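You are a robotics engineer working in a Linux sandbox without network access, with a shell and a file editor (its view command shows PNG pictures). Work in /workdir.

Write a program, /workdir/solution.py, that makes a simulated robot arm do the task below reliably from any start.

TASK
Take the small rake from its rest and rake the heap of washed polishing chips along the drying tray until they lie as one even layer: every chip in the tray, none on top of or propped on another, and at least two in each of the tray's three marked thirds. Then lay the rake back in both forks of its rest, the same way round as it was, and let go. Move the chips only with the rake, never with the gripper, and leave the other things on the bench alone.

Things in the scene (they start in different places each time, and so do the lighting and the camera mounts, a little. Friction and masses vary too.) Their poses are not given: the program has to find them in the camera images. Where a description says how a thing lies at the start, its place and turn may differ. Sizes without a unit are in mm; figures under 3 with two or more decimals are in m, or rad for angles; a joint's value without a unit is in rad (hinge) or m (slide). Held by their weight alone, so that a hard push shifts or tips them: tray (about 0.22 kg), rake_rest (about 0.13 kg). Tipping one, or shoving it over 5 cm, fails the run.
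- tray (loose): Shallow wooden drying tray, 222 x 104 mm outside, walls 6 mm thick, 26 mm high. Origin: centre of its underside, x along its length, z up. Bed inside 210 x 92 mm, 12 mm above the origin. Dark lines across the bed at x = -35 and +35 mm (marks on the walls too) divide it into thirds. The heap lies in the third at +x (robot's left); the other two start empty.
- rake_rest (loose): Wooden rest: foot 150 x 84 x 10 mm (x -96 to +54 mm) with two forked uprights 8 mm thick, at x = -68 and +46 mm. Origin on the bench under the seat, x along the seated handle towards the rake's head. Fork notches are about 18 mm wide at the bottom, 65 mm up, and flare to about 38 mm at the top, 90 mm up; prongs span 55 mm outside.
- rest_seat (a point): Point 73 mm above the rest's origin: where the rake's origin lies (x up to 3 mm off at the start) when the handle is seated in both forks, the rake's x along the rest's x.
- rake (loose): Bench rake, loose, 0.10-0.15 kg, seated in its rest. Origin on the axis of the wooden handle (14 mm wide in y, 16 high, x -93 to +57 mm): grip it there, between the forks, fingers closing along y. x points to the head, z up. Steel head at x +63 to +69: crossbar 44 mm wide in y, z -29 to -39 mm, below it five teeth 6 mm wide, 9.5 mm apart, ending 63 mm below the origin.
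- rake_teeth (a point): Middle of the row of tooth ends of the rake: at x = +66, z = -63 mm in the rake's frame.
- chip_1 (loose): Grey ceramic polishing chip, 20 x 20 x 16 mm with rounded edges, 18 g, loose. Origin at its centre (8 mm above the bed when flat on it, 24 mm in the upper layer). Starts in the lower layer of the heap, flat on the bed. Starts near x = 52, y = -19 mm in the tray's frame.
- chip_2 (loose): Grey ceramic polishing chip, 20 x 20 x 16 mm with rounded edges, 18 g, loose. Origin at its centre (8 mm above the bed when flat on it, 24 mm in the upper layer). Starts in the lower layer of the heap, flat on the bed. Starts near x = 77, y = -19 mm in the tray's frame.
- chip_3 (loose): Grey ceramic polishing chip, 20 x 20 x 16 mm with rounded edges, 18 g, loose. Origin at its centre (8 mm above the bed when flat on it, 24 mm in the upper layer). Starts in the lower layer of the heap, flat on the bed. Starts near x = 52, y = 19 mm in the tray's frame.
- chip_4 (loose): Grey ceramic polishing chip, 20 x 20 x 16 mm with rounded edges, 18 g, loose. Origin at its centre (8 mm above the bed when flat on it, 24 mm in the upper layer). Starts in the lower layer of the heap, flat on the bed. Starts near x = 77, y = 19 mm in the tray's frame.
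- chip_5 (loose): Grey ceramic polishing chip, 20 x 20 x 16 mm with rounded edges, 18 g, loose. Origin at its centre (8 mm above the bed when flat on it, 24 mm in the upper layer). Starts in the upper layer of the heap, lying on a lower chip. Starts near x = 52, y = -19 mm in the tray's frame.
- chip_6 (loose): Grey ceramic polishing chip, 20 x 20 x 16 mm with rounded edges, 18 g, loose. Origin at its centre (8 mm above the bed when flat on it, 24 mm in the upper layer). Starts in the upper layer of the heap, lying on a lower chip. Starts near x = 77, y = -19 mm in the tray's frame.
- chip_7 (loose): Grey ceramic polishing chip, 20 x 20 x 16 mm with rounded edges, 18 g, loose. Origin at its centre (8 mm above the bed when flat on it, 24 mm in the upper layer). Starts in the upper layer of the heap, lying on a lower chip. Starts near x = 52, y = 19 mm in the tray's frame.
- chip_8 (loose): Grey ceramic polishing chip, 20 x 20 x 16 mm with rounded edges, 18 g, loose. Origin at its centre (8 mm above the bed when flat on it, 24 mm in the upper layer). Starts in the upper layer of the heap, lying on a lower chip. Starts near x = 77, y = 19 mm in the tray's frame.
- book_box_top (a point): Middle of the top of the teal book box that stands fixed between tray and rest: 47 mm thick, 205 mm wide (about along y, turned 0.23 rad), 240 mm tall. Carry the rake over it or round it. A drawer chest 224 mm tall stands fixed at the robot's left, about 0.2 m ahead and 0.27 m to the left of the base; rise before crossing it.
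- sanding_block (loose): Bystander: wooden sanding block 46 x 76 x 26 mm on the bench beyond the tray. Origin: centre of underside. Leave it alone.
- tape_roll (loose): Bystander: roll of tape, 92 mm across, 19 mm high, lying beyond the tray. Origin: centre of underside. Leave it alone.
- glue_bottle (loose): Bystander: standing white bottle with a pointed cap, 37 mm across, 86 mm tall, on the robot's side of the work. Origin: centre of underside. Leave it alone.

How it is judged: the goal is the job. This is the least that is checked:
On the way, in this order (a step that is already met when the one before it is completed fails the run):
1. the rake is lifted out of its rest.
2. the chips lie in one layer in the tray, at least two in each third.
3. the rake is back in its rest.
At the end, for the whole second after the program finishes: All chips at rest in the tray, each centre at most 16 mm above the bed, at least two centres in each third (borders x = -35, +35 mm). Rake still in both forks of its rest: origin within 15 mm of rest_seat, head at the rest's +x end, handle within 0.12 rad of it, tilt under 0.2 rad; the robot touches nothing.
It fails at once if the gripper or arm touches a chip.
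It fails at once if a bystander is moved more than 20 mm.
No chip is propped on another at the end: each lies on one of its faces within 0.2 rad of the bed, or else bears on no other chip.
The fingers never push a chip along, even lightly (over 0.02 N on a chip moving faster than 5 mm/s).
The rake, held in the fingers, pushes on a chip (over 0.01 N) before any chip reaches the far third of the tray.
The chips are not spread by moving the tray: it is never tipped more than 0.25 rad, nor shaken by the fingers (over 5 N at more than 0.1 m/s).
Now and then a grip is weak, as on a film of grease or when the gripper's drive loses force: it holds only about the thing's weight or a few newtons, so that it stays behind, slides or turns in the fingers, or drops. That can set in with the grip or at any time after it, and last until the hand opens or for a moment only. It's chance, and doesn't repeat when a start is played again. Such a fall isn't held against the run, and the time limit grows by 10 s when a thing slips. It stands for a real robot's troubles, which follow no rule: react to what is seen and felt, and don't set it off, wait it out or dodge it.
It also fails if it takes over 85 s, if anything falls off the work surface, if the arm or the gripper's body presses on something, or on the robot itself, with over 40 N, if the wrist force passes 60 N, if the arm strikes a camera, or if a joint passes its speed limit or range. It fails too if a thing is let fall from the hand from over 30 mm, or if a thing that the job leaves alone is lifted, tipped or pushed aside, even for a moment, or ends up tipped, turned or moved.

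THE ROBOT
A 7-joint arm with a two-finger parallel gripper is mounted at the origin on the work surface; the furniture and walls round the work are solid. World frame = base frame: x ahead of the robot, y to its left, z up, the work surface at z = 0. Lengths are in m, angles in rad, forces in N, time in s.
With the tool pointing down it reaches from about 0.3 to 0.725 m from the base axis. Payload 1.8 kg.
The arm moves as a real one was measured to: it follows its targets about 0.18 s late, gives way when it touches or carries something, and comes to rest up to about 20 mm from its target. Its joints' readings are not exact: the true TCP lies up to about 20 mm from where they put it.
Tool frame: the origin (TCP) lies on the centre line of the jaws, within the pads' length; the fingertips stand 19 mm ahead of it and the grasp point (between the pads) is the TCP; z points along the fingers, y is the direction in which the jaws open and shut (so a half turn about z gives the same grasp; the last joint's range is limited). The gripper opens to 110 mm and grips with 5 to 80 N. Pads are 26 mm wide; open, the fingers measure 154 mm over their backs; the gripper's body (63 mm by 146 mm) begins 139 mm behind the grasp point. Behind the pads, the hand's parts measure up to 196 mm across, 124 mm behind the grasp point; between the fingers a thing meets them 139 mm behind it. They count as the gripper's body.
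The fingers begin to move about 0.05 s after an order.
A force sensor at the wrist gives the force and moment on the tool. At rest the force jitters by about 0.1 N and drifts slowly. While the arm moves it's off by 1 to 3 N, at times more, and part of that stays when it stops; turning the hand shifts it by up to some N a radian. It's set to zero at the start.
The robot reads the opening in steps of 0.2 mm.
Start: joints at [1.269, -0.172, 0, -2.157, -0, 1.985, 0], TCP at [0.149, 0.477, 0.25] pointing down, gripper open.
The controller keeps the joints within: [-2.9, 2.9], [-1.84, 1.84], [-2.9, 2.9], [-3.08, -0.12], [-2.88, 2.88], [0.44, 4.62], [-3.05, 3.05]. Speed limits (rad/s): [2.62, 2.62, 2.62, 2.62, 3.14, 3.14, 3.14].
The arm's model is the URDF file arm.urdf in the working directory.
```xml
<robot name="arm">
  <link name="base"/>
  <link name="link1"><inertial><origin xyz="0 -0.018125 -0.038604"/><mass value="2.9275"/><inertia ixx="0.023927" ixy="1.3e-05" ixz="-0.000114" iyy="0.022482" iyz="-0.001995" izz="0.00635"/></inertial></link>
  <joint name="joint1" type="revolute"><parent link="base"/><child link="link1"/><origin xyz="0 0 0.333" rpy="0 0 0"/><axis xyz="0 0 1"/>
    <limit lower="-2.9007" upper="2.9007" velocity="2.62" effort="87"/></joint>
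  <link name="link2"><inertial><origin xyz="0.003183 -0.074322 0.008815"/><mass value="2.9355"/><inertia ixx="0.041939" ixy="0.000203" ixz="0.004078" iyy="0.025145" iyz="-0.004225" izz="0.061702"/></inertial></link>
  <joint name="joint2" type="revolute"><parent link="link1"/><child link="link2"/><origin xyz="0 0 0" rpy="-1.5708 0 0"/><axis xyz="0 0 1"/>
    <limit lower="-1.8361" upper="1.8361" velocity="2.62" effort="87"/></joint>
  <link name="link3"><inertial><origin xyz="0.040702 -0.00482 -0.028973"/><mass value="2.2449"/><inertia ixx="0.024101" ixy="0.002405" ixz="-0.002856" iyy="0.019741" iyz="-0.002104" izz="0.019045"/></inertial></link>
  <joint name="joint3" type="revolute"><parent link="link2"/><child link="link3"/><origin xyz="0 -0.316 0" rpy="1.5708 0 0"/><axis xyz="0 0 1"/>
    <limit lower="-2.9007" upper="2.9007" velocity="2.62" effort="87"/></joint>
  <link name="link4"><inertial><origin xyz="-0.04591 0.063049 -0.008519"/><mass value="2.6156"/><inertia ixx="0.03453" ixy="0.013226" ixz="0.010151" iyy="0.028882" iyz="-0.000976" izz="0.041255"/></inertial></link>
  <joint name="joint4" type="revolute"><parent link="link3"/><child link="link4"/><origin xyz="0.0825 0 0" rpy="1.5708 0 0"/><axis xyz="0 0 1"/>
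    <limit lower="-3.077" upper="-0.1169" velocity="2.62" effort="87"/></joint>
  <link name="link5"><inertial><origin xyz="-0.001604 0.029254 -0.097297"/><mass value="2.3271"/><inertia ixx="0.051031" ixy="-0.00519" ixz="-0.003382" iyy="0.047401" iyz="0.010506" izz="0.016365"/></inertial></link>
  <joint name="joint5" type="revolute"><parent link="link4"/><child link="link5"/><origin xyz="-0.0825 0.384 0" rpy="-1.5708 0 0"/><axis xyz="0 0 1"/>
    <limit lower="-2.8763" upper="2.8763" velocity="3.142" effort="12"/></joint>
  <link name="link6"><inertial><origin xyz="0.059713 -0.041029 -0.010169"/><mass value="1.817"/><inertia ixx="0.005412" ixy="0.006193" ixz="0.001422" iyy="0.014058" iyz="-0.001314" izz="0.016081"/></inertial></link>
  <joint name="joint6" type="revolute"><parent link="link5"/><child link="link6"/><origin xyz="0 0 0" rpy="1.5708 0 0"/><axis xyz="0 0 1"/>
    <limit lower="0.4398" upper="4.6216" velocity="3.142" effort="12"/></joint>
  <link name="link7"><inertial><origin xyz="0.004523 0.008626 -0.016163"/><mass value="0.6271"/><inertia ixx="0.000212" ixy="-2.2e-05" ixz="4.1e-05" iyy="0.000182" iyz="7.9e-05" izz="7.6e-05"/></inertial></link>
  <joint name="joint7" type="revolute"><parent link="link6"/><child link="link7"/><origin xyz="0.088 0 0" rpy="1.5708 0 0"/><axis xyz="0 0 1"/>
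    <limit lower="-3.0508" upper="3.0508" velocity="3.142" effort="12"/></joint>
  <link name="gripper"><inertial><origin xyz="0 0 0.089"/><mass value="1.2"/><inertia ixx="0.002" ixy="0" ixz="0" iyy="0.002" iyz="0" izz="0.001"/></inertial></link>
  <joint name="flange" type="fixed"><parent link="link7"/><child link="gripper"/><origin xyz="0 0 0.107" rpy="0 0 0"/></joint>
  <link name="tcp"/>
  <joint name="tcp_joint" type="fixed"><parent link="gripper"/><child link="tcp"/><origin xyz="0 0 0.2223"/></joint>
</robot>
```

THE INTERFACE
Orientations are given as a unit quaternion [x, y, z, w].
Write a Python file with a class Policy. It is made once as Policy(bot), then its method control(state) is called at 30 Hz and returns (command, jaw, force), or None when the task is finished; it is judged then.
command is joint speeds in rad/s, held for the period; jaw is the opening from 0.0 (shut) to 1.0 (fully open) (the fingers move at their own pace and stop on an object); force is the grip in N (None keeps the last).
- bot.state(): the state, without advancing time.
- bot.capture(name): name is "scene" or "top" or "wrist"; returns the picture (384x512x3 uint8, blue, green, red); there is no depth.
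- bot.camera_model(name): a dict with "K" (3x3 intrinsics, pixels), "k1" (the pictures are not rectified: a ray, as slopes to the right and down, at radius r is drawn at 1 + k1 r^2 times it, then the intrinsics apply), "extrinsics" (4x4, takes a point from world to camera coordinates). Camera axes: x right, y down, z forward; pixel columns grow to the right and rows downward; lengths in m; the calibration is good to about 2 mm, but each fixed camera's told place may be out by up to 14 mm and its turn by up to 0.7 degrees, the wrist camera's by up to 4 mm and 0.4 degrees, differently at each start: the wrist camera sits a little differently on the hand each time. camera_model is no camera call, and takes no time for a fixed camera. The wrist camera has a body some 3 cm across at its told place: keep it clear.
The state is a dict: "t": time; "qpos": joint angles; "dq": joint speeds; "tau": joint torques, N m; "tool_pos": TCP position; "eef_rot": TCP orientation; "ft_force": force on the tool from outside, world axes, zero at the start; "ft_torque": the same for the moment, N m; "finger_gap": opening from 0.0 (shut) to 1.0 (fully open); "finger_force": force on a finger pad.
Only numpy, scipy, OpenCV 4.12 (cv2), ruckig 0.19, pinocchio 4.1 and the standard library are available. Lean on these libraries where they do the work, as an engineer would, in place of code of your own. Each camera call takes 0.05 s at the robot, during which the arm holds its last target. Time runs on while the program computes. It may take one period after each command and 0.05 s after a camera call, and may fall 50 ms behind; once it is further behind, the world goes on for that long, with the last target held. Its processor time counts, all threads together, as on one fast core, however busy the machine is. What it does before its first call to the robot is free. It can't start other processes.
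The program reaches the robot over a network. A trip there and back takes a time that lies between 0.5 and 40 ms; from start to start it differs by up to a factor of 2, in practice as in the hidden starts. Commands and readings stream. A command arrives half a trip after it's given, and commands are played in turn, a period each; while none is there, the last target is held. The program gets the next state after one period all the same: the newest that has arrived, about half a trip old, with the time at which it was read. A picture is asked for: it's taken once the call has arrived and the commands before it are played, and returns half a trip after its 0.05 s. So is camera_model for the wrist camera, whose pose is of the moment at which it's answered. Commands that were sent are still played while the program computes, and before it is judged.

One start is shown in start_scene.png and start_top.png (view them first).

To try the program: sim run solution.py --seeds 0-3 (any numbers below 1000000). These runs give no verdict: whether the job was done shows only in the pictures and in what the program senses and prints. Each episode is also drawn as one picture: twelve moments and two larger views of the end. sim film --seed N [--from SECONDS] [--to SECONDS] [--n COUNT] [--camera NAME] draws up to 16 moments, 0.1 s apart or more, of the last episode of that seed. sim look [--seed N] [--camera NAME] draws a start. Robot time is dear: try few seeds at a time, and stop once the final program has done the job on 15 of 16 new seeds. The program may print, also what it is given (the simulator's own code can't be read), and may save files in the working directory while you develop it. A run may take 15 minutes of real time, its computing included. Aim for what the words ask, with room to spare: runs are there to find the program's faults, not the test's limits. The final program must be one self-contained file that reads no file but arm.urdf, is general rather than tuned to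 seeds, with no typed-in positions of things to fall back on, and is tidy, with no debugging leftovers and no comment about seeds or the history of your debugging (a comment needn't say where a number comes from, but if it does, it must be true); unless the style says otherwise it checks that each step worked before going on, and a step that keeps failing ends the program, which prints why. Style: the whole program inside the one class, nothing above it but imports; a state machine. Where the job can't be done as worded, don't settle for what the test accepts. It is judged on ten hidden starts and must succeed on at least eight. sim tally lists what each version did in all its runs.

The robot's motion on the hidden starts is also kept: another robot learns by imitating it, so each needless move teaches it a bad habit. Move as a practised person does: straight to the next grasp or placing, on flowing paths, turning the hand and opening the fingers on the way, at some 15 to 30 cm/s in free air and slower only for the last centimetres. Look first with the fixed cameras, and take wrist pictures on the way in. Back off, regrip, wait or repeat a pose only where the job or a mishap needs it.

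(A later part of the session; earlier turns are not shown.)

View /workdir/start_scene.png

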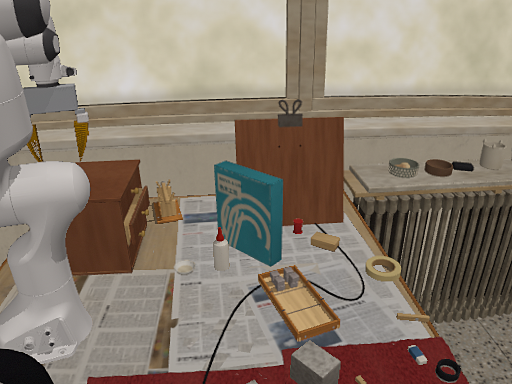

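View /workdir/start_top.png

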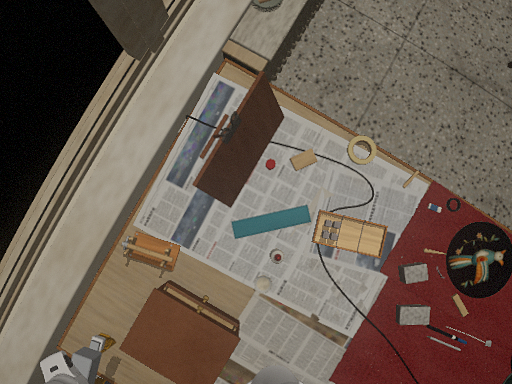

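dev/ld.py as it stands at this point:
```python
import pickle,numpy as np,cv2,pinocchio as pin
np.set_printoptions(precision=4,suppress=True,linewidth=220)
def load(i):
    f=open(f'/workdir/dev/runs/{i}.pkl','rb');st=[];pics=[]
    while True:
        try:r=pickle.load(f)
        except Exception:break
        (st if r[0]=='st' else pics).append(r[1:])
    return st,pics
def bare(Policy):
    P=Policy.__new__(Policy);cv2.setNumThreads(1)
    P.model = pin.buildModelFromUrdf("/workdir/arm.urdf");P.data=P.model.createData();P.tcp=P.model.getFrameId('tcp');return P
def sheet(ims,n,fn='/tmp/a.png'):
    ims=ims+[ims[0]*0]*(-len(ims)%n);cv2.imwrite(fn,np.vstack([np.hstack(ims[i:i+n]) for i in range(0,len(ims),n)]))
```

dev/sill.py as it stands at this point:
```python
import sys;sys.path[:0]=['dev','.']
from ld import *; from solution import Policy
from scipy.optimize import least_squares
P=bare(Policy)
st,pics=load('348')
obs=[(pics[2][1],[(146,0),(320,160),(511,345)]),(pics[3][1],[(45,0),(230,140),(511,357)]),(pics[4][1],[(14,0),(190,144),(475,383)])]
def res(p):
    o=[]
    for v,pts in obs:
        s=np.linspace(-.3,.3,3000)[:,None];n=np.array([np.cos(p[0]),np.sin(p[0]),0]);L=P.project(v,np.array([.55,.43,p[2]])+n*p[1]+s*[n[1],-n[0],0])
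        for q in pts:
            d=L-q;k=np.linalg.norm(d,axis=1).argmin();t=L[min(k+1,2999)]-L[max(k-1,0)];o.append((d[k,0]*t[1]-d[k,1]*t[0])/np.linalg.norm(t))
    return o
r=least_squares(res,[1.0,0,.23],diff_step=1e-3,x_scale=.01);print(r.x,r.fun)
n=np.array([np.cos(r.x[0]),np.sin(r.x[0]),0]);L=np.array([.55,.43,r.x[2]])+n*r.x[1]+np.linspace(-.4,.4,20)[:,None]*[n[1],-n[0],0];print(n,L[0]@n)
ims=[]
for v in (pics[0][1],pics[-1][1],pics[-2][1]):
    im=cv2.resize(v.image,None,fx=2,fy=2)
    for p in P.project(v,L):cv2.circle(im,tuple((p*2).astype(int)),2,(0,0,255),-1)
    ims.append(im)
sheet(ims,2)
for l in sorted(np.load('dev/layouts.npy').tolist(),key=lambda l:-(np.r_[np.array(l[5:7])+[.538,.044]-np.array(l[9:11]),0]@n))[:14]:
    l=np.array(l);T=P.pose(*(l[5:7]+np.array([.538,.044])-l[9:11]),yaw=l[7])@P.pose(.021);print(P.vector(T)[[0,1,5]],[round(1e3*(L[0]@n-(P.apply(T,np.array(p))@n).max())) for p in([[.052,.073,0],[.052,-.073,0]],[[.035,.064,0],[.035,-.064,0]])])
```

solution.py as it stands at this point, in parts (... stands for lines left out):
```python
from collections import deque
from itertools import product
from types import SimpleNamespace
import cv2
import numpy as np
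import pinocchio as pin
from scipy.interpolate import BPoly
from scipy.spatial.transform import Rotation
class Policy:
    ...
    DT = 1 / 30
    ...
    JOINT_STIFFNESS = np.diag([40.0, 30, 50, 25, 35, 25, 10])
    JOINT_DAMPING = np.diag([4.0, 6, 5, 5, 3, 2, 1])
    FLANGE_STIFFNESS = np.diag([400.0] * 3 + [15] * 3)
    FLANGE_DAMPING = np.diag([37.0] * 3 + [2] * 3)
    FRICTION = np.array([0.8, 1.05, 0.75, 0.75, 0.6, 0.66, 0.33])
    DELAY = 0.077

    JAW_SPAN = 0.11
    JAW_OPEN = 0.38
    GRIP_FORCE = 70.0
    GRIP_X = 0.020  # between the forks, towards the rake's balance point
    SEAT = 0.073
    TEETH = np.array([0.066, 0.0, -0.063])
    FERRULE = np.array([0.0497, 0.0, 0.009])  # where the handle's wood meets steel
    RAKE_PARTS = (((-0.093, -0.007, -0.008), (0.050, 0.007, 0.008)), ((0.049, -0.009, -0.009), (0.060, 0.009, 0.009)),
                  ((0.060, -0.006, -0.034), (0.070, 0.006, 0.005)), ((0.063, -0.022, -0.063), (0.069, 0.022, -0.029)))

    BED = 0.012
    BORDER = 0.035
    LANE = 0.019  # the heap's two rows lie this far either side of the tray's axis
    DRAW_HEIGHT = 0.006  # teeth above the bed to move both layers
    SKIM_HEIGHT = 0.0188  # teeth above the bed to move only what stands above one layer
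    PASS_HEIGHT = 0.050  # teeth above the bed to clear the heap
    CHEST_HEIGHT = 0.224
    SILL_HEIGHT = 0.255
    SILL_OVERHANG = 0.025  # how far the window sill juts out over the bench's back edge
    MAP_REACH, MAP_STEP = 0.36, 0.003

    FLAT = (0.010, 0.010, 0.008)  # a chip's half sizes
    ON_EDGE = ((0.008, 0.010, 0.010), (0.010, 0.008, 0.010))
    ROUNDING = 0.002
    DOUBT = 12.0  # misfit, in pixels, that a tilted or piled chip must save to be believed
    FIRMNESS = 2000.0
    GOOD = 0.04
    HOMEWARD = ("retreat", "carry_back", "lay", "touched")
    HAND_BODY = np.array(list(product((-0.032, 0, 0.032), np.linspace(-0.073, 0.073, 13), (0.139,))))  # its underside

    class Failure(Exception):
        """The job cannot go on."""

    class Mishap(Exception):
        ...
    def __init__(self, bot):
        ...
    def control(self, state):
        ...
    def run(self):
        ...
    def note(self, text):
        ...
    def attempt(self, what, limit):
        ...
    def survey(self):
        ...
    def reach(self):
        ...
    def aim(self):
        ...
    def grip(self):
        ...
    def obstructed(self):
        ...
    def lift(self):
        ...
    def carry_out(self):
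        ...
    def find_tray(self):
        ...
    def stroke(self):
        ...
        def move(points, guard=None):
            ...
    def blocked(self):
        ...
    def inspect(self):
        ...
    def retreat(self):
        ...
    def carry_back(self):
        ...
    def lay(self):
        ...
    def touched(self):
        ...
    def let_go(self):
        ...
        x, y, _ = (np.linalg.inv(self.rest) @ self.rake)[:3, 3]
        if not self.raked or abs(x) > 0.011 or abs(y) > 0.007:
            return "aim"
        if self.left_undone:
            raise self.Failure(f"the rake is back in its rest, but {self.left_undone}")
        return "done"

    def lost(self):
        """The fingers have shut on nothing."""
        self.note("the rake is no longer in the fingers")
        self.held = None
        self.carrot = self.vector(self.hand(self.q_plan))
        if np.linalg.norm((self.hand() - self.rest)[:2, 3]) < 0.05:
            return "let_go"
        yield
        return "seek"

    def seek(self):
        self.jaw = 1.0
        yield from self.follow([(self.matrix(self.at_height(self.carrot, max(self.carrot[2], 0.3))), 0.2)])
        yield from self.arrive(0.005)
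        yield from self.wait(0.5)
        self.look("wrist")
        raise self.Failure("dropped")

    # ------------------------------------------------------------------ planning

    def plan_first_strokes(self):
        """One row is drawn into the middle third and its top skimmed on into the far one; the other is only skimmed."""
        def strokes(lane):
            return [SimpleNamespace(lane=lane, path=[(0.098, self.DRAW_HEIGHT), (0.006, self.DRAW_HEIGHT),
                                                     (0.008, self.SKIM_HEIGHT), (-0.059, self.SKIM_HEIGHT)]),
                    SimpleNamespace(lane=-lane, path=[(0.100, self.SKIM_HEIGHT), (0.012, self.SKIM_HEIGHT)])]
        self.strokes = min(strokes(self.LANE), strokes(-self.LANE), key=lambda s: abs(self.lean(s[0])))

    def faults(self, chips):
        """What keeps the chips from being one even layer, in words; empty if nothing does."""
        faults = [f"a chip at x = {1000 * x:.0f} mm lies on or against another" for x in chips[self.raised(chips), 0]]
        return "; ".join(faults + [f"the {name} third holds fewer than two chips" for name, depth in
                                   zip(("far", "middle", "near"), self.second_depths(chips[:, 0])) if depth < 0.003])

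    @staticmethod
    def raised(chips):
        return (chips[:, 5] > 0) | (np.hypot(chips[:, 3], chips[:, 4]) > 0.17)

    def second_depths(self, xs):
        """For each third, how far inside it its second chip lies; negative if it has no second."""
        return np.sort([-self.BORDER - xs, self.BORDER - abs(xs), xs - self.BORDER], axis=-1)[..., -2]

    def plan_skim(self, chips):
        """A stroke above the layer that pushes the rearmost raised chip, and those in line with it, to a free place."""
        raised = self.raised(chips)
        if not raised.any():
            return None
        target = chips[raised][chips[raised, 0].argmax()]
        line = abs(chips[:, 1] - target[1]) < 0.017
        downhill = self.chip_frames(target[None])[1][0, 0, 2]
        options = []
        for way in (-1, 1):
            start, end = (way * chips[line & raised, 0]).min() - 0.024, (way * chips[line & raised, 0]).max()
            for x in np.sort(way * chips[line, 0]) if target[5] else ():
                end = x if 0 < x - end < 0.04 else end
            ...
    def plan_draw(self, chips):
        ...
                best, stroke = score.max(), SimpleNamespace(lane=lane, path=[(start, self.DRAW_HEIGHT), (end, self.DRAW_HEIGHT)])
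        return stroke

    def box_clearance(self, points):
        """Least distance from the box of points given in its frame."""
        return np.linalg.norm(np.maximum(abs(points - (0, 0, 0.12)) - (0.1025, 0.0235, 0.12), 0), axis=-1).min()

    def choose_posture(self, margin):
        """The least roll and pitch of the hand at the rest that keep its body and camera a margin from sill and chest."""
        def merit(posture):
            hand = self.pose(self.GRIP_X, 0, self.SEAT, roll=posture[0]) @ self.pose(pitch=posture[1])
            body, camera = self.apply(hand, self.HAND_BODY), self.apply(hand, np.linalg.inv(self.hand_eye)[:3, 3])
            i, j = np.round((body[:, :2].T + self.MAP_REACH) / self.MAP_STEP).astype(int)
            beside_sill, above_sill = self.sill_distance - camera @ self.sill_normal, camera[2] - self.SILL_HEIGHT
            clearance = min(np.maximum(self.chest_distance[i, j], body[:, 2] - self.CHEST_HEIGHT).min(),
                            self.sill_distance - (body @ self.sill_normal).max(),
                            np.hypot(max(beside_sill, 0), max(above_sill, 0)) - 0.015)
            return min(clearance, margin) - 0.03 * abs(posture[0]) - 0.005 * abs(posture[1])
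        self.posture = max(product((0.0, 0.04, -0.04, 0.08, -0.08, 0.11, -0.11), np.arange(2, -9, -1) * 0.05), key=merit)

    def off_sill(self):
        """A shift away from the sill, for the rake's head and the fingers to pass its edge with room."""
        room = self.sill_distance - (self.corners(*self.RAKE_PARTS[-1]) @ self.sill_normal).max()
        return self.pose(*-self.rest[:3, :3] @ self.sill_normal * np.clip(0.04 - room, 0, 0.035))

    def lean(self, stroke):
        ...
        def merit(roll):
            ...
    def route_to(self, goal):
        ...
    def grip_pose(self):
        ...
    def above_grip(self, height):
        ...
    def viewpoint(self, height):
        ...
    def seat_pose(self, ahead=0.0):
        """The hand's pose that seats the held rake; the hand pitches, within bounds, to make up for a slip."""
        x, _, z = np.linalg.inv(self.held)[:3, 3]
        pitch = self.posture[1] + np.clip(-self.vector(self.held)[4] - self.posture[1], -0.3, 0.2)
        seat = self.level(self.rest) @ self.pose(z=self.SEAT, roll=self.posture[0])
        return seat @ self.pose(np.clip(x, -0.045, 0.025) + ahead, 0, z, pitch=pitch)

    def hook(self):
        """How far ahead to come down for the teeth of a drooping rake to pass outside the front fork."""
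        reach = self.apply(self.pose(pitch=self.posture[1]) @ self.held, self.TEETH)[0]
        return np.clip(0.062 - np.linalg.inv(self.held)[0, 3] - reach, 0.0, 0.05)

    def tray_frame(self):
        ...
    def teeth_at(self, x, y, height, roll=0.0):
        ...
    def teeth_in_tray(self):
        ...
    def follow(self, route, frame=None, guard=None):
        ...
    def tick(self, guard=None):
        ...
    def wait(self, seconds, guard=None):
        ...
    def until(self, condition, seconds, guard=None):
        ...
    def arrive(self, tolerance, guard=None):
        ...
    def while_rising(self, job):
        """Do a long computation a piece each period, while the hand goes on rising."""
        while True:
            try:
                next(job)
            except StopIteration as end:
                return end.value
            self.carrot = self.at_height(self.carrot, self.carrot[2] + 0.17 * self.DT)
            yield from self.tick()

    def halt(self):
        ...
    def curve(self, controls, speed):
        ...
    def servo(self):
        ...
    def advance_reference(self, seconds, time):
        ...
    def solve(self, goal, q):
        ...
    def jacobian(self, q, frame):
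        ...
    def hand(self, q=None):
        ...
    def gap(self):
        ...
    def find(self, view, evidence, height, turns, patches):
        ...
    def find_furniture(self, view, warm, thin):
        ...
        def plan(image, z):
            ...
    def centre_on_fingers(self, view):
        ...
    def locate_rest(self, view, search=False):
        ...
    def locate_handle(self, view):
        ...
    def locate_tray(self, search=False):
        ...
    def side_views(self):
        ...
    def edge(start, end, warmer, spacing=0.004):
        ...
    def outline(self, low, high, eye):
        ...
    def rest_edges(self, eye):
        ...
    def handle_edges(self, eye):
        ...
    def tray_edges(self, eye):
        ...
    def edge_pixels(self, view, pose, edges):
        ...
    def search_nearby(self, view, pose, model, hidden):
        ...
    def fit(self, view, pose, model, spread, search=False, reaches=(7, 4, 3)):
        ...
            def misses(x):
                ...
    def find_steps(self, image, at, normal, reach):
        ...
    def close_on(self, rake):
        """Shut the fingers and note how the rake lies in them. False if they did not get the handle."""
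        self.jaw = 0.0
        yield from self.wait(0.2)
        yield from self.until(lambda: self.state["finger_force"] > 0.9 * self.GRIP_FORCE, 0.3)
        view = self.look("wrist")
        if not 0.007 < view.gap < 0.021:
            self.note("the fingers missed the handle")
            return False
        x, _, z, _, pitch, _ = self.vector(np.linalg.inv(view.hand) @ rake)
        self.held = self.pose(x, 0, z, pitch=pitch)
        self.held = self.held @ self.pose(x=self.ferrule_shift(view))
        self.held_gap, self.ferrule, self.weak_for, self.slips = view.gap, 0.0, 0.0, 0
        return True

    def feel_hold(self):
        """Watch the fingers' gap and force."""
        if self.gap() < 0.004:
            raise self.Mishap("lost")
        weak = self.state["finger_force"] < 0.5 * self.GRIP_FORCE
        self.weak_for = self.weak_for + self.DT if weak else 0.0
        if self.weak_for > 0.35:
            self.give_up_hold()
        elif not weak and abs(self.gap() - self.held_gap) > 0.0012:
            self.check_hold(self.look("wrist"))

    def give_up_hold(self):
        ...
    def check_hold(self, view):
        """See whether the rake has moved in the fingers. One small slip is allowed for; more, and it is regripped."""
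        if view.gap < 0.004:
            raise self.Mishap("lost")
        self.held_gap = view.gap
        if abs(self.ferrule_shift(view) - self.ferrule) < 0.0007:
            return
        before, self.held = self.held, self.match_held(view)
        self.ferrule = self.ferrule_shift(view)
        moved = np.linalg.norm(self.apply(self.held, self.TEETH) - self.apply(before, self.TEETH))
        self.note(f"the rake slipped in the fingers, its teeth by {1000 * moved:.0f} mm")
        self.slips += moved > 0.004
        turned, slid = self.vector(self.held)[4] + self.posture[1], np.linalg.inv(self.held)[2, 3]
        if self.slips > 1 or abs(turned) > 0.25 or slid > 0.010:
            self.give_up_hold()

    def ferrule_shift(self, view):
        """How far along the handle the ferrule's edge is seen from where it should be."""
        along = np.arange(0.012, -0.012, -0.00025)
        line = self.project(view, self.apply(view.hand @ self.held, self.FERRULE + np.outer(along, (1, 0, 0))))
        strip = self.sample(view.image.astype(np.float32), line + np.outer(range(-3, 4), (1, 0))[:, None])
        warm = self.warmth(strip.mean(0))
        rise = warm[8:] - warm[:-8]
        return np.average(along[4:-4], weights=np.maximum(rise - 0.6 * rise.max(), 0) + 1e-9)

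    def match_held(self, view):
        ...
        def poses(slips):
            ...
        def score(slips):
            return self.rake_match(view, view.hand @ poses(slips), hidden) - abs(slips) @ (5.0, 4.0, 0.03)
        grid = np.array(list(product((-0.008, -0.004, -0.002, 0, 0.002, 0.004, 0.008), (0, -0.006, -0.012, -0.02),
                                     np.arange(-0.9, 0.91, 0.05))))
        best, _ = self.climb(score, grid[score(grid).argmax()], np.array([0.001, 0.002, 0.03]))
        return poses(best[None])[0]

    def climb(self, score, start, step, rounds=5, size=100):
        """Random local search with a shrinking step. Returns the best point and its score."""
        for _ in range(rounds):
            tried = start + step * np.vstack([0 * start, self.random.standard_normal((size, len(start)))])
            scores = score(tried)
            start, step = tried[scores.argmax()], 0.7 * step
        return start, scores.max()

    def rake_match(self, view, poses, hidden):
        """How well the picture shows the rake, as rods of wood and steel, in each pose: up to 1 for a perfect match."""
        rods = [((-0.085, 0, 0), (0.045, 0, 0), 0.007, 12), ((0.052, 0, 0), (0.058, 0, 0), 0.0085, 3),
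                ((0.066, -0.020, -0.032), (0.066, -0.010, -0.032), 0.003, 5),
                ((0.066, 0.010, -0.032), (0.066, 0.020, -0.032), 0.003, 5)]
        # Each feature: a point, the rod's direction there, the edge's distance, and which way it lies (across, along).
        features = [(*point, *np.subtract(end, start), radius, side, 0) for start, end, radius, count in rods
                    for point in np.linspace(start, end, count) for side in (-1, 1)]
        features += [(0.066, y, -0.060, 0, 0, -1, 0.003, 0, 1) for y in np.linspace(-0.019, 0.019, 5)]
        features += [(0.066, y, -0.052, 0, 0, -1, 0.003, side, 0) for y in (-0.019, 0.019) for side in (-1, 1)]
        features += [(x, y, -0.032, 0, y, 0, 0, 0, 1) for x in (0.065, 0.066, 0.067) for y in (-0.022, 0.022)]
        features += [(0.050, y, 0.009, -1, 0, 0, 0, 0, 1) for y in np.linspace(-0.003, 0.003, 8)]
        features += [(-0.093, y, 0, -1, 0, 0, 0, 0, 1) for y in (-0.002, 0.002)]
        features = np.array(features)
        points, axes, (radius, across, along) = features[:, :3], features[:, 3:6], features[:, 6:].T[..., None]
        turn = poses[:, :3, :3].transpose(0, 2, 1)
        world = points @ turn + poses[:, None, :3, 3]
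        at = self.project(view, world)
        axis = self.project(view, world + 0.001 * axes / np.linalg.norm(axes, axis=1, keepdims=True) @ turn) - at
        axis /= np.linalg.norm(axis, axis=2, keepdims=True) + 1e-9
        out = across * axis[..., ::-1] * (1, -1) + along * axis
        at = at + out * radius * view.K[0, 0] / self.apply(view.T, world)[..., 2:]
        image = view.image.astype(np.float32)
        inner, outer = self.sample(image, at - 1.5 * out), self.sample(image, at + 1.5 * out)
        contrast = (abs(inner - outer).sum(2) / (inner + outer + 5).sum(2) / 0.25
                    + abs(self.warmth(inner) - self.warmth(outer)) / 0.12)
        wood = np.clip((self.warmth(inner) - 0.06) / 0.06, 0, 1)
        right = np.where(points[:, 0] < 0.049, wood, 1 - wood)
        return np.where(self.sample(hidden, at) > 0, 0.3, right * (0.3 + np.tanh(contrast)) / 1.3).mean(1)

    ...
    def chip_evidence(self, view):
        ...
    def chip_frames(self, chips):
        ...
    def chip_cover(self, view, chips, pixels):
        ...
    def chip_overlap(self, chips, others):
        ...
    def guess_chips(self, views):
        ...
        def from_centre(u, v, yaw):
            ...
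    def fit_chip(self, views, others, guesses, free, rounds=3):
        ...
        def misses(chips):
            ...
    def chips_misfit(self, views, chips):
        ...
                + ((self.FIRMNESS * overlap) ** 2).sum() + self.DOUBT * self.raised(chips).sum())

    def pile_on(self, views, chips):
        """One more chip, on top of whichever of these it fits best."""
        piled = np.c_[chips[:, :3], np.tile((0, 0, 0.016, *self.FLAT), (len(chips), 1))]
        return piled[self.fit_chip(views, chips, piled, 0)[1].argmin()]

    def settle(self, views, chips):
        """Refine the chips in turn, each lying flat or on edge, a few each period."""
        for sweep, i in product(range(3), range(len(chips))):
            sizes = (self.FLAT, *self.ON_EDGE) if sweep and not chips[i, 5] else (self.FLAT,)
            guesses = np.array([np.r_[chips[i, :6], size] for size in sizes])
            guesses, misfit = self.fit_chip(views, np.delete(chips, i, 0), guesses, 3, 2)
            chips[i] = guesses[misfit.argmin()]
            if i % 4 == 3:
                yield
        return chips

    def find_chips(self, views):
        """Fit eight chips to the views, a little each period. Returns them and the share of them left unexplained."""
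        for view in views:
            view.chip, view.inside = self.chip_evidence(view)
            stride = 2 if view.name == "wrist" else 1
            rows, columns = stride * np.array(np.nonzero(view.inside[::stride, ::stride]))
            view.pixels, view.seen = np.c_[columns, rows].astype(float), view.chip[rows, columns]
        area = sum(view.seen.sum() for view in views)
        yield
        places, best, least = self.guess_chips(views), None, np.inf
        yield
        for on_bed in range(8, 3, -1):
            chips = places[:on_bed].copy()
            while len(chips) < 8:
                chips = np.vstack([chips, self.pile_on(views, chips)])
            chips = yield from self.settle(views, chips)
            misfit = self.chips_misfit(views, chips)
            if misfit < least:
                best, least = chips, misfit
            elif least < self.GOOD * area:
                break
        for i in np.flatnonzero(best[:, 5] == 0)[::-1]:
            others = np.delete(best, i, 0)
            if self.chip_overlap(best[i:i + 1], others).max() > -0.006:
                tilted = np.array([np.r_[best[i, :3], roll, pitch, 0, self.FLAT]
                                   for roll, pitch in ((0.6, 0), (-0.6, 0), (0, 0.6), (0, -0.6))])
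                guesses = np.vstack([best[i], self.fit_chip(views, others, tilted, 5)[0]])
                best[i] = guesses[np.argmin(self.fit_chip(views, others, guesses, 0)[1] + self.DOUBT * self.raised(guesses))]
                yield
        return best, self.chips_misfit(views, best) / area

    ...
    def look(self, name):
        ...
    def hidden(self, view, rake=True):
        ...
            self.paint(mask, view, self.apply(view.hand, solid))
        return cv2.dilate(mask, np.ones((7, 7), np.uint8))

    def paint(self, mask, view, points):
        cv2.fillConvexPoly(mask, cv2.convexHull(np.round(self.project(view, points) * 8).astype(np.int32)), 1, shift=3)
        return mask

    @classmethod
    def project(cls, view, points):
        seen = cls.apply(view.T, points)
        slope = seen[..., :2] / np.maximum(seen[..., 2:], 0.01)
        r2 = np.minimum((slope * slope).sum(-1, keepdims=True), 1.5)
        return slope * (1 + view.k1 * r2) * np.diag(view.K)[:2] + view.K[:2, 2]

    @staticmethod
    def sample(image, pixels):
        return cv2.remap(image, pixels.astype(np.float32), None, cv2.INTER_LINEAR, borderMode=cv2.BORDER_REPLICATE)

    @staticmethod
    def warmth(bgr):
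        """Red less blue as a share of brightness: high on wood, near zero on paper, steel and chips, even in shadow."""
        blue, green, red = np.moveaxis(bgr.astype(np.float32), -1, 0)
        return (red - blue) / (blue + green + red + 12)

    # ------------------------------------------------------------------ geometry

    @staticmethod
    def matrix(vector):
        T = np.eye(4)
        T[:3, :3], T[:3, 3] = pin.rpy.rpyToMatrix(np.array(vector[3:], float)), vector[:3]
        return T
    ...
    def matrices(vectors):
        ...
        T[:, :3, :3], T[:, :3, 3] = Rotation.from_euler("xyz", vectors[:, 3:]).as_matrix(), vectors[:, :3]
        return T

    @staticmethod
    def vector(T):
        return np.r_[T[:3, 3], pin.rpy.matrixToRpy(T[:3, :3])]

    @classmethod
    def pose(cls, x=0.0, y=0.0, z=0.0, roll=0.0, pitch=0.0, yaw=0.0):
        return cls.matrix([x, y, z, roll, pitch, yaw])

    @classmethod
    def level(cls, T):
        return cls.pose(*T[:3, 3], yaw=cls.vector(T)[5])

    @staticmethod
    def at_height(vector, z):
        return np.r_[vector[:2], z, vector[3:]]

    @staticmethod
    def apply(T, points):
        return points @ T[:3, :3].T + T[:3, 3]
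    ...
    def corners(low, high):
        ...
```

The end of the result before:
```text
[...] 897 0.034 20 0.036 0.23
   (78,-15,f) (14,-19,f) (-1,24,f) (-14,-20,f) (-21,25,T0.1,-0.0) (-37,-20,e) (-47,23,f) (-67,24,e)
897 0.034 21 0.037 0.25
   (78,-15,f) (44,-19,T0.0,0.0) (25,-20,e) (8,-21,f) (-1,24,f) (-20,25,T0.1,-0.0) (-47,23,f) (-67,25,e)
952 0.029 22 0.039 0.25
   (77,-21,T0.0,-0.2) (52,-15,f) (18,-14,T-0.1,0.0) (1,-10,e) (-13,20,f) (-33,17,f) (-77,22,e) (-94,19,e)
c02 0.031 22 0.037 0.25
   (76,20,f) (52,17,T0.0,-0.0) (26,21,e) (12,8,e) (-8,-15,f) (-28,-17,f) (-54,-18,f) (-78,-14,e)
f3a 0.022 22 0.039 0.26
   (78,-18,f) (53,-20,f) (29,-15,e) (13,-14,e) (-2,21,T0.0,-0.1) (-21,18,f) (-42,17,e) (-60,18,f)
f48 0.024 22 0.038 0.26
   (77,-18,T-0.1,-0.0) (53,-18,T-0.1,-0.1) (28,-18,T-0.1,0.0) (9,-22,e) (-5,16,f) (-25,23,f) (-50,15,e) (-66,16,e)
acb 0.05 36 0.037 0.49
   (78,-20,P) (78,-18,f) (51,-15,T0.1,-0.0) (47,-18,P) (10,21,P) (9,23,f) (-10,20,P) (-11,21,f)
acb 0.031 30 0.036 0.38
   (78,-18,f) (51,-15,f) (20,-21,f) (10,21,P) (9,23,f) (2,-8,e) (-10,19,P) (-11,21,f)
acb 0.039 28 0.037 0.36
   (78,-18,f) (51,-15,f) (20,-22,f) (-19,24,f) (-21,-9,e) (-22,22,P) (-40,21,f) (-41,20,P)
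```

```bash
cd /workdir && python3 - <<'E'
s=open('solution.py').read()
s=s.replace('''                best[i] = guesses[np.argmin(self.fit_chip(views, others, guesses, 0)[1] + self.DOUBT * self.raised(guesses))]
''','''                misfit = self.fit_chip(views, others, guesses, 0)[1]
                best[i] = guesses[np.argmin(misfit + self.DOUBT * guesses[:, 3:5].any(1))]
''')
s=s.replace("elif least < self.GOOD * area:","elif misfit > self.GOOD * least:").replace("GOOD = 0.04","GOOD = 1.5")
open('solution.py','w').write(s)
E
cat > dev/t_syn.py <<'E'
import sys,time,copy;sys.path[:0]=['dev','.']
from ld import *; from solution import Policy
from multiprocessing import Pool
P=bare(Policy)
def drain(g):
    while True:
        try:next(g)
        except StopIteration as e:return e.value
G=[]
for r in '02f 173 39e c02 f3a acb 897'.split():
  st,pics=load(r);cur=[]
  for t,v,i in pics:
    if i['phase']!='inspect':continue
    P.held=i['held'];T=i['tray'].copy()
    if v.name=='scene':T[2,3]=0
    v.tray=P.fit(v,T,P.tray_edges,(.03,.03,.02 if v.name=='wrist' else .005,.005,.005,.2),v.name=='scene',(7,4,3) if v.name=='wrist' else (3,2,2))
    if v.tray is not None: v.ins=P.chip_evidence(v)[1];cur.append(v)
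    if v.name=='scene':G.append(cur);cur=[]
def layout(R):
    k=R.choice([0,0,1,1,2,3,4]);n=8-k;n1=R.integers(max(2,n-4),min(4,n-2)+1);ch=[]
    for lane,m in((.019,n1),(-.019,n-n1)):
        x=R.uniform(0,.08)
        for j in range(m):
            e=R.random()<.25
            if j:x-=ch[-1][6]+(.008 if e else .01)+.001+(R.random()<.4)*R.uniform(0,.02)
            ch.append([max(x,-.094),lane+R.normal()*.003,R.normal()*.08,0,0,0,*(P.ON_EDGE[0] if e else P.FLAT)])
    ch=np.array(ch)
    for j in R.permutation(n)[:k]:
        ch[j,6:]=P.FLAT;ch=np.vstack([ch,ch[j]+[R.normal()*.002,R.normal()*.002,R.normal()*.15,0,0,.016,0,0,0]])
    if np.triu(P.chip_overlap(ch,ch),1).max()>.001:return layout(R)
    return ch
def one(seed):
    R=np.random.default_rng(seed);ch=layout(R);views=copy.deepcopy(G[seed%len(G)])
    for v in views:
        T=v.tray;v.tray=T@P.pose(*R.normal(size=3)*.0006);Y,X=np.nonzero(v.ins);c=np.zeros(v.ins.shape,np.float32)
        c[Y,X]=np.clip(P.chip_cover(v,ch,np.c_[X,Y].astype(float)).max(0)+R.normal(size=len(X))*.08,0,1);v.c=c;v.tray=T
    P.chip_evidence=lambda v:(v.c,v.ins)
    t=time.process_time();est,un=drain(P.find_chips(views));t=time.process_time()-t
    f=lambda c:' '.join('(%.0f,%.0f%s)'%(k[0]*1e3,k[1]*1e3,'P' if k[5] else 'T' if k[3:5].any() else '') for k in c[np.argsort(-c[:,0])])
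    a,b=P.raised(ch).sum(),P.raised(est).sum()
    err=np.linalg.norm(ch[:,None,:2]-est[:,:2],axis=2).min(1).max()
    return a,b,err,un,t,f(ch),f(est),P.chips_misfit(views,ch)/sum(v.seen.sum() for v in views)
with Pool(8) as p: res=p.map(one,range(240))
for r in res:
    if (r[0]>0)!=(r[1]>0):print(r[0],r[1],'%.3f true %.3f'%(r[3],r[7]),'\n  ',r[5],'\n  ',r[6])
print('missed',sum(r[0]>0 and r[1]==0 for r in res),'false',sum(r[0]==0 and r[1]>0 for r in res),'count wrong',sum(r[0]!=r[1] for r in res),'err>6mm',sum(r[2]>.006 for r in res),'t',np.mean([r[4] for r in res]))
E
nproc; OMP_NUM_THREADS=1 python3 dev/t_syn.py
```

```text
4
1 0 0.045 true 0.035 
   (39,-27) (22,15) (18,-20) (3,24) (-3,-22) (-18,20) (-39,19) (-41,21P) 
   (39,-27) (22,15) (17,-19) (3,24) (-4,-21) (-17,21) (-35,11) (-44,25)
missed 1 false 0 count wrong 1 err>6mm 2 t 0.3584672906583333
```

```bash
cd /workdir && python3 - <<'E'
s=open('solution.py').read()
def rep(a,b,n=1):
    global s
    assert s.count(a)==n,(a,s.count(a))
    s=s.replace(a,b)
def between(a,b,new):
    global s
    i=s.index(a);j=s.index(b,i);s=s[:i]+new+s[j:]
rep('''    FIRMNESS = 2000.0
    GOOD = 0.04
'''.replace('0.04','1.5'),'''    FIRMNESS = 2000.0  # the root of the misfit charged for each metre by which two chips overlap
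''')
rep("self.GOOD * least","1.5 * least")
between('    def settle(self','    def find_chips','''    def settle(self, views, chips):
        """Refine the chips in turn, each lying flat or on edge, one sweep a period."""
        for shapes in (1, 3, 3):
            for i, chip in enumerate(chips):
                sizes = (self.FLAT, *self.ON_EDGE)[:1 if chip[5] else shapes]
                guesses = np.array([np.r_[chip[:6], size] for size in sizes])
                guesses, misfit = self.fit_chip(views, np.delete(chips, i, 0), guesses, 3, 2)
                chips[i] = guesses[misfit.argmin()]
            yield
        return chips

''')
rep('''guesses[:, 3:5].any(1))]
                yield
''','''guesses[:, 3:5].any(1))]
            if i % 2:
                yield
''')
rep("self.carrot[2] + 0.17 * self.DT)","self.carrot[2] + np.clip(0.33 - self.carrot[2], 0, 0.17 * self.DT))")
rep("while the hand goes on rising.","while the hand goes on rising to the height for crossing the box.")

between('    def lost(self):','    # ------------------------------------------------------------------ planning','''    def lost(self):
        """The fingers have shut on nothing."""
        self.note("the rake is no longer in the fingers")
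        self.held = None
        self.carrot = self.vector(self.hand(self.q_plan))
        if np.linalg.norm((self.hand() - self.rest)[:2, 3]) < 0.05:
            return "let_go"
        self.rake = self.level(self.hand())
        yield
        return "seek"

    def seek(self):
        """Look for the rake from above where it was last seen, then from either side of that."""
        self.attempt("find the fallen rake", 5)
        self.jaw = 1.0
        side = (0.0, 0.1, -0.1)[(self.tries["find the fallen rake"] - 1) % 3]
        over = self.at_height(self.vector(self.off_sill() @ self.level(self.rake) @ self.pose(-0.06, side)), 0.31)
        yield from self.follow(self.curve([self.carrot, self.at_height(self.carrot, 0.31), self.at_height(self.carrot, 0.31), over], 0.2))
        yield from self.arrive(0.003)
        self.sighting = self.look("wrist")
        rake = self.spot_rake(self.sighting)
        if rake is None:
            return "seek"
        self.rake = rake
        return "pick_up"

    def pick_up(self):
        """Come down on the fallen rake, measuring it on the way, and take it home: there it rights itself in the forks."""
        self.jaw = self.JAW_OPEN
        views = [self.sighting]
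        grasp = self.grasp_fallen()
        over = self.at_height(self.vector(self.pose(*-0.04 * grasp[:3, 0]) @ grasp), self.carrot[2])
        yield from self.follow([(self.matrix(over), 0.2)])
        for height in (0.13, 0.07):
            yield from self.follow([(grasp @ self.pose(-0.1 * height, 0, height), 0.15)], guard="seek")
            yield from self.arrive(0.005, "seek")
            views.append(self.look("wrist"))
            self.rake, match = self.refine_rake(views[-2:], self.rake)
            if match < self.LIKENESS:
                return "seek"
            grasp = self.grasp_fallen()
        self.jaw = self.JAW_NARROW
        yield from self.follow([(grasp @ self.pose(z=0.025), 0.1), (grasp, 0.04)], guard="seek")
        yield from self.arrive(0.0025, "seek")
        if not (yield from self.close_on(self.rake)):
            return "seek"
        yield from self.follow([(self.pose(z=0.07) @ grasp, 0.1)])
        return "carry_back"

''')
rep('''    JAW_OPEN = 0.38
''','''    JAW_OPEN = 0.38
    JAW_NARROW = 0.30
''')
rep('''    HOMEWARD = ("retreat",''','''    LIKENESS = 0.6  # the least match at which a picture is taken to show the rake
    HOMEWARD = ("pick_up", "retreat",''')
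between('    def choose_posture','    def off_sill','''    def room(self, hand):
        """How far the hand's body and camera are from the sill and the chest, with the hand at a pose in the rest's frame."""
        body, camera = self.apply(hand, self.HAND_BODY), self.apply(hand, np.linalg.inv(self.hand_eye)[:3, 3])
        cells = np.round((body[:, :2].T + self.MAP_REACH) / self.MAP_STEP).astype(int)
        beside_chest = self.chest_distance[tuple(np.clip(cells, 0, len(self.chest_distance) - 1))]
        beside_sill, above_sill = self.sill_distance - camera @ self.sill_normal, camera[2] - self.SILL_HEIGHT
        return min(np.maximum(beside_chest, body[:, 2] - self.CHEST_HEIGHT).min(),
                   self.sill_distance - (body @ self.sill_normal).max(),
                   np.hypot(max(beside_sill, 0), max(above_sill, 0)) - 0.015)

    def choose_posture(self, margin):
        """The least roll and pitch of the hand at the rest that keep it a margin from sill and chest."""
        def merit(posture):
            hand = self.pose(self.GRIP_X, 0, self.SEAT, roll=posture[0]) @ self.pose(pitch=posture[1])
            return min(self.room(hand), margin) - 0.03 * abs(posture[0]) - 0.005 * abs(posture[1])
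        self.posture = max(product((0.0, 0.04, -0.04, 0.08, -0.08, 0.11, -0.11), np.arange(2, -9, -1) * 0.05), key=merit)

    def grasp_fallen(self):
        """The hand's pose on a fallen rake's handle: clear of box and furniture, the fingertips above bench and chips."""
        *_, pitch, yaw = self.vector(self.rake)
        tips = self.corners((-0.009, -0.021, -0.019), (0.009, 0.021, -0.019))
        camera = np.linalg.inv(self.hand_eye)[:3, 3] + self.corners((-0.012,) * 3, (0.012,) * 3)
        solid = np.vstack([tips, self.corners((-0.013, -0.045, 0.04), (0.013, 0.045, 0.04)), self.HAND_BODY, camera])
        options = []
        for x, roll, lean in product((0.02, 0.0, -0.02, -0.04), np.arange(-4, 5) * 0.15, (0.0, -0.15, 0.15, 0.3, -0.3)):
            hand = self.pose(*self.apply(self.rake, np.array([x, 0, 0])), roll, max(pitch + self.posture[1], -0.4) + lean, yaw)
            in_tray = self.apply(np.linalg.inv(self.tray_frame()) @ hand, tips)
            floor = np.where((abs(in_tray[:, :2]) < (0.118, 0.059)).all(1), self.BED + (0.022 if self.raked else 0.034), 0.004)
            short = max((floor - in_tray[:, 2]).max(), 0)
            hand = hand @ self.pose(z=short / hand[2, 2])
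            room = min(self.box_clearance(self.apply(np.linalg.inv(self.box) @ hand, solid)),
                       self.room(np.linalg.inv(self.rest) @ hand))
            if room > 0.004 and short < 0.015:
                options.append((min(room, 0.025) - 0.5 * short - 0.02 * abs(roll) - 0.02 * abs(lean) + 0.05 * x, hand))
        if not options or abs(np.arctan2(self.rake[1, 3], self.rake[0, 3]) - yaw) > 2.8:
            raise self.Failure("the rake lies where the fingers cannot get at it without touching something else")
        return max(options, key=lambda option: option[0])[1]

''')
rep('''        x, _, z, _, pitch, _ = self.vector(np.linalg.inv(view.hand) @ rake)
        self.held = self.pose(x, 0, z, pitch=pitch)
''','''        x, _, z, roll, pitch, _ = self.vector(np.linalg.inv(view.hand) @ rake)
        self.held = self.pose(x, 0, z, np.round(roll / (np.pi / 2)) * np.pi / 2, pitch)  # the pads square the handle up
''')
rep('''        line = self.project(view, self.apply(view.hand @ self.held, self.FERRULE''','''        upright = self.pose(*self.held[:3, 3], pitch=self.vector(self.held)[4])
        line = self.project(view, self.apply(view.hand @ upright, self.FERRULE''')
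rep('''        x, _, z = np.linalg.inv(self.held)[:3, 3]
        pitch =''','''        x, _, z = self.grip_point()
        pitch =''')
rep("0.062 - np.linalg.inv(self.held)[0, 3] - reach","0.062 - self.grip_point()[0] - reach")
rep("self.posture[1], np.linalg.inv(self.held)[2, 3]","self.posture[1], self.grip_point()[2]")
rep('''        upright = self.pose(*self.held[:3, 3], pitch=self.vector(self.held)[4])
        line = self.project(view, self.apply(view.hand @ upright, self.FERRULE''','''        line = self.project(view, self.apply(view.hand @ self.held_upright(), self.FERRULE''')
rep('''    def feel_hold(self):''','''    def held_upright(self):
        """The rake's pose in the hand, any roll about its handle left out."""
        return self.pose(*self.held[:3, 3], pitch=self.vector(self.held)[4])

    def grip_point(self):
        """Where the TCP lies along the held rake's handle (x) and above it (z)."""
        return np.linalg.inv(self.held_upright())[:3, 3]

    def feel_hold(self):''')
rep('''        rods = [((-0.085, 0, 0), (0.045, 0, 0), 0.007, 12), ((0.052, 0, 0), (0.058, 0, 0), 0.0085, 3),
''','''        rods = [((-0.085, 0, 0), (0.045, 0, 0), 0.007, 12), ((0.052, 0, 0), (0.058, 0, 0), 0.0085, 3),
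                ((0.065, 0, -0.012), (0.065, 0, -0.022), 0.005, 2),
''')
rep("features += [(0.050, y, 0.009, -1, 0, 0, 0, 0, 1)","features += [(self.FERRULE[0], y, 0, -1, 0, 0, 0, 0, 1)")
rep('''        at = self.project(view, world)
        axis =''','''        upward = np.cross(poses[:, :3, 0], np.cross((0, 0, 1), poses[:, :3, 0]))
        world[:, points[:, 0] == self.FERRULE[0]] += self.FERRULE[2] * upward[:, None]  # this edge shows on top
        at = self.project(view, world)
        axis =''')
rep('''    def climb(self''','''    def wooden_bars(self, view, count=16, step=0.002, height=0.03):
        """The likeliest places (x, y, direction) of a wooden bar as wide as the handle, lying near the bench."""
        middle = np.linalg.inv(view.T)[:2, 3]
        U, V = np.mgrid[-150:151, -150:151] * step
        at = self.project(view, np.dstack([middle[0] + U, middle[1] + V, np.full_like(U, height)]))
        plan = self.sample(view.image * (1 - self.hidden(view)[..., None]), at).astype(np.float32)
        bars = []
        for turn in np.arange(0, np.pi, 0.06):
            X, Y = U * np.cos(turn) - V * np.sin(turn), U * np.sin(turn) + V * np.cos(turn)
            turned = cv2.blur(self.sample(plan, np.dstack([Y, X]) / step + 150), (1, 3))
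            sides = [self.contrast(np.roll(turned, 2 * side, 1), np.roll(turned, 5 * side, 1)) for side in (-1, 1)]
            score = cv2.blur(np.tanh(np.minimum(*sides)) * self.woodiness(turned), (1, 60))
            for _ in range(3):
                i, j = np.unravel_index(score.argmax(), score.shape)
                bars.append((score[i, j], middle[0] + X[i, j], middle[1] + Y[i, j], turn))
                score[max(i - 30, 0):i + 30, max(j - 4, 0):j + 5] = 0
        return [(np.array([x, y, height]), turn) for _, x, y, turn in sorted(bars)[-count:]]

    def spot_rake(self, view):
        """The pose of a rake that stands on its teeth, lies on a side or sits on the rest; None if there is none to see."""
        eye, hidden, found = np.linalg.inv(view.T)[:3, 3], self.hidden(view), []
        lies = ((0.038, 0, -0.34), (0.052, 0, -0.34), (0.014, 1.8, -0.05), (0.014, -1.8, -0.05), (0.08, 0, 0))
        for place, turn in self.wooden_bars(view):
            along = np.array([np.cos(turn), np.sin(turn), 0])
            guesses = self.matrices(np.array([
                [*(eye + (place + shift * along - eye) * (eye[2] - z) / (eye[2] - place[2])), roll, pitch, turn - flip]
                for (z, roll, pitch), flip, shift in product(lies, (0, np.pi), np.arange(-0.05, 0.051, 0.004))]))
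            found.append(self.refine_rake([view], guesses[self.rake_match(view, guesses, hidden).argmax()], 4))
        rake, match = self.refine_rake([view], max(found, key=lambda f: f[1])[0])
        return rake if match > self.LIKENESS else None

    def refine_rake(self, views, rake, rounds=10):
        """The free-lying rake's pose that best matches the views, and how well it does."""
        masks = [self.hidden(view) for view in views]
        corners = np.vstack([self.corners(*part) for part in self.RAKE_PARTS])

        def score(vectors):
            poses = self.matrices(vectors)
            lowest = (poses[:, 2, :3] @ corners.T).min(1) + poses[:, 2, 3] - self.tray[2, 3]
            matches = [self.rake_match(view, poses, mask) for view, mask in zip(views, masks)]
            return np.mean(matches, 0) - 10 * np.maximum(-0.004 - lowest, 0) - 0.3 * abs(lowest)
        best, match = self.climb(score, self.vector(rake), np.array([0.002, 0.002, 0.005, 0.15, 0.05, 0.025]), rounds, 150)
        return self.matrix(best), match

    def climb(self''')
between('''        contrast = (abs(inner - outer)''','''        right = ''','''        contrast, wood = self.contrast(inner, outer), self.woodiness(inner)
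''')
rep('''    # ------------------------------------------------------------------ geometry''','''    @classmethod
    def woodiness(cls, bgr):
        return np.clip((cls.warmth(bgr) - 0.06) / 0.06, 0, 1)

    @classmethod
    def contrast(cls, a, b):
        """How unlike two colours are in brightness and warmth; about 1 across a clear edge."""
        return abs(a - b).sum(-1) / (a + b + 5).sum(-1) / 0.25 + abs(cls.warmth(a) - cls.warmth(b)) / 0.12

    # ------------------------------------------------------------------ geometry''')
rep("step = tried[scores.argmax()], 0.7 * step","step = tried[scores.argmax()], 0.75 * step")
open('solution.py','w').write(s)
E
cat > dev/t_spot.py <<'E'
import sys,time;sys.path[:0]=['dev','.']
from ld import *; from solution import Policy
P=bare(Policy);P.random=np.random.default_rng(0);P.held=None;ims=[]
def draw(v,T,col):
    im=cv2.resize(v.image,None,fx=2,fy=2,interpolation=cv2.INTER_CUBIC)
    for part in P.RAKE_PARTS:
        cv2.polylines(im,[cv2.convexHull(np.round(P.project(v,P.apply(T,P.corners(*part)))*2+.5).astype(np.int32))],1,col,1)
    c=P.project(v,T[:3,3])*2;return cv2.getRectSubPix(im,(500,500),(c[0],c[1]))
for r in sys.argv[1:]:
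    st,pics=load(r)
    for t,v,i in pics:
        if v.name!='wrist':continue
        if i['phase']=='seek':
            P.tray=i['tray'];t0=time.process_time();P.LIKENESS=0;o=P.refine_rake;sc=[]
            P.refine_rake=lambda *a:(sc.append(o(*a)),sc[-1])[1]
            T=P.spot_rake(v);del P.refine_rake;print(r,t,P.vector(T),round(time.process_time()-t0,2),np.round([m for _,m in sc],2));ims.append(draw(v,T,(0,0,255)));prev=v
        if i['phase']=='pick_up' and v.gap>.025:
            T,m=P.refine_rake([prev,v],T);prev=v;print('   ',t,P.vector(T),m);ims.append(draw(v,T,(0,255,0)))
sheet(ims,3)
E
OMP_NUM_THREADS=1 python3 dev/t_spot.py 60d 13b c8c; cat dev/t_held.py
```

View /tmp/a.png

```text
60d 6.85 [ 0.4825  0.0368  0.0434  0.0013 -0.2828  1.8463] 0.88 [0.37 0.47 0.66 0.55 0.72 0.63 0.37 0.48 0.64 0.58 0.53 0.65 0.51 0.72 0.64 0.72 0.73]
13b 8.8917 [ 0.4799 -0.2167  0.0557 -0.0487 -0.2513  1.5265] 0.83 [0.59 0.46 0.79 0.44 0.51 0.43 0.48 0.46 0.79 0.49 0.53 0.75 0.75 0.49 0.47 0.49 0.8 ]
c8c 15.1 [ 0.532  -0.2078  0.0304  1.778   0.0068  1.553 ] 0.84 [0.39 0.5  0.45 0.53 0.34 0.5  0.52 0.68 0.58 0.41 0.48 0.47 0.63 0.67 0.41 0.48 0.7 ]
import sys,time;sys.path[:0]=['dev','.']
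from ld import *; from solution import Policy
P=bare(Policy);P.random=np.random.default_rng(0)
for r in sys.argv[1:]:
    st,pics=load(r);print(r)
    for t,v,i in pics:
        if v.name!='wrist' or i['held'] is None:continue
        P.held=i['held'];t0=time.process_time();H=P.match_held(v);t0=time.process_time()-t0
        print('%.1f'%t,round(P.ferrule_row(v),2),P.vector(H)[[0,2,4]],(P.apply(H,P.TEETH)-P.apply(P.held,P.TEETH))*1e3,P.rake_match(v,v.hand@np.array([H,P.held]),P.hidden(v,False)),round(t0,3))
```

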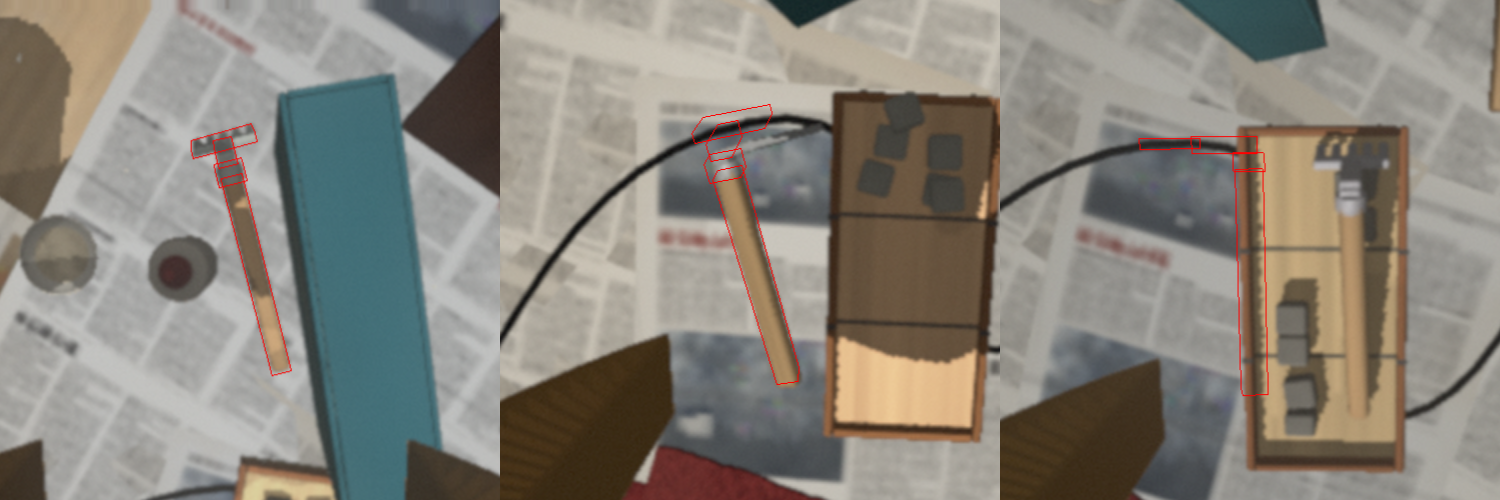

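```bash
cd /workdir && cat > /tmp/h.py <<'E'
import sys,time;sys.path[:0]=['dev','.']
from ld import *; from solution import Policy
P=bare(Policy);ims=[]
for r in sys.argv[1:]:
    st,pics=load(r)
    hs=[]
    for t,v,i in pics:
        if v.name=='wrist' and i['held'] is not None:
            c=P.sample(v.image.astype(np.float32),P.project(v,P.apply(v.hand@i['held'],np.c_[np.linspace(.025,.045,8),np.zeros(8),np.full(8,.008)]))[None])[0].mean(0);hs.append(c/c.sum());print(r,round(t,1),c.round(),c/c.sum())
    v=pics[-3][1];im=cv2.GaussianBlur(v.image.astype(np.float32),(0,0),.7);ch=im/(im.sum(2,keepdims=True)+1)
    d=np.linalg.norm(ch-np.median(hs,0),axis=2);ims.append(np.clip(255*np.exp(-(d/.025)**2),0,255).astype(np.uint8))
sheet(ims,3)
E
python3 /tmp/h.py 60d 13b c8c
```

View /tmp/a.png

```text
60d 4.7 [ 69.  95. 118.] [0.2457 0.3376 0.4167]
13b 4.9 [ 94. 133. 162.] [0.2417 0.3416 0.4167]
13b 7.2 [44. 62. 76.] [0.2417 0.342  0.4162]
c8c 4.7 [ 61.  82. 101.] [0.2489 0.3372 0.4139]
c8c 7.2 [55. 74. 89.] [0.2525 0.3386 0.4089]
c8c 8.1 [53. 72. 88.] [0.2497 0.3384 0.4118]
c8c 12.3 [50. 69. 85.] [0.2464 0.3391 0.4145]
```

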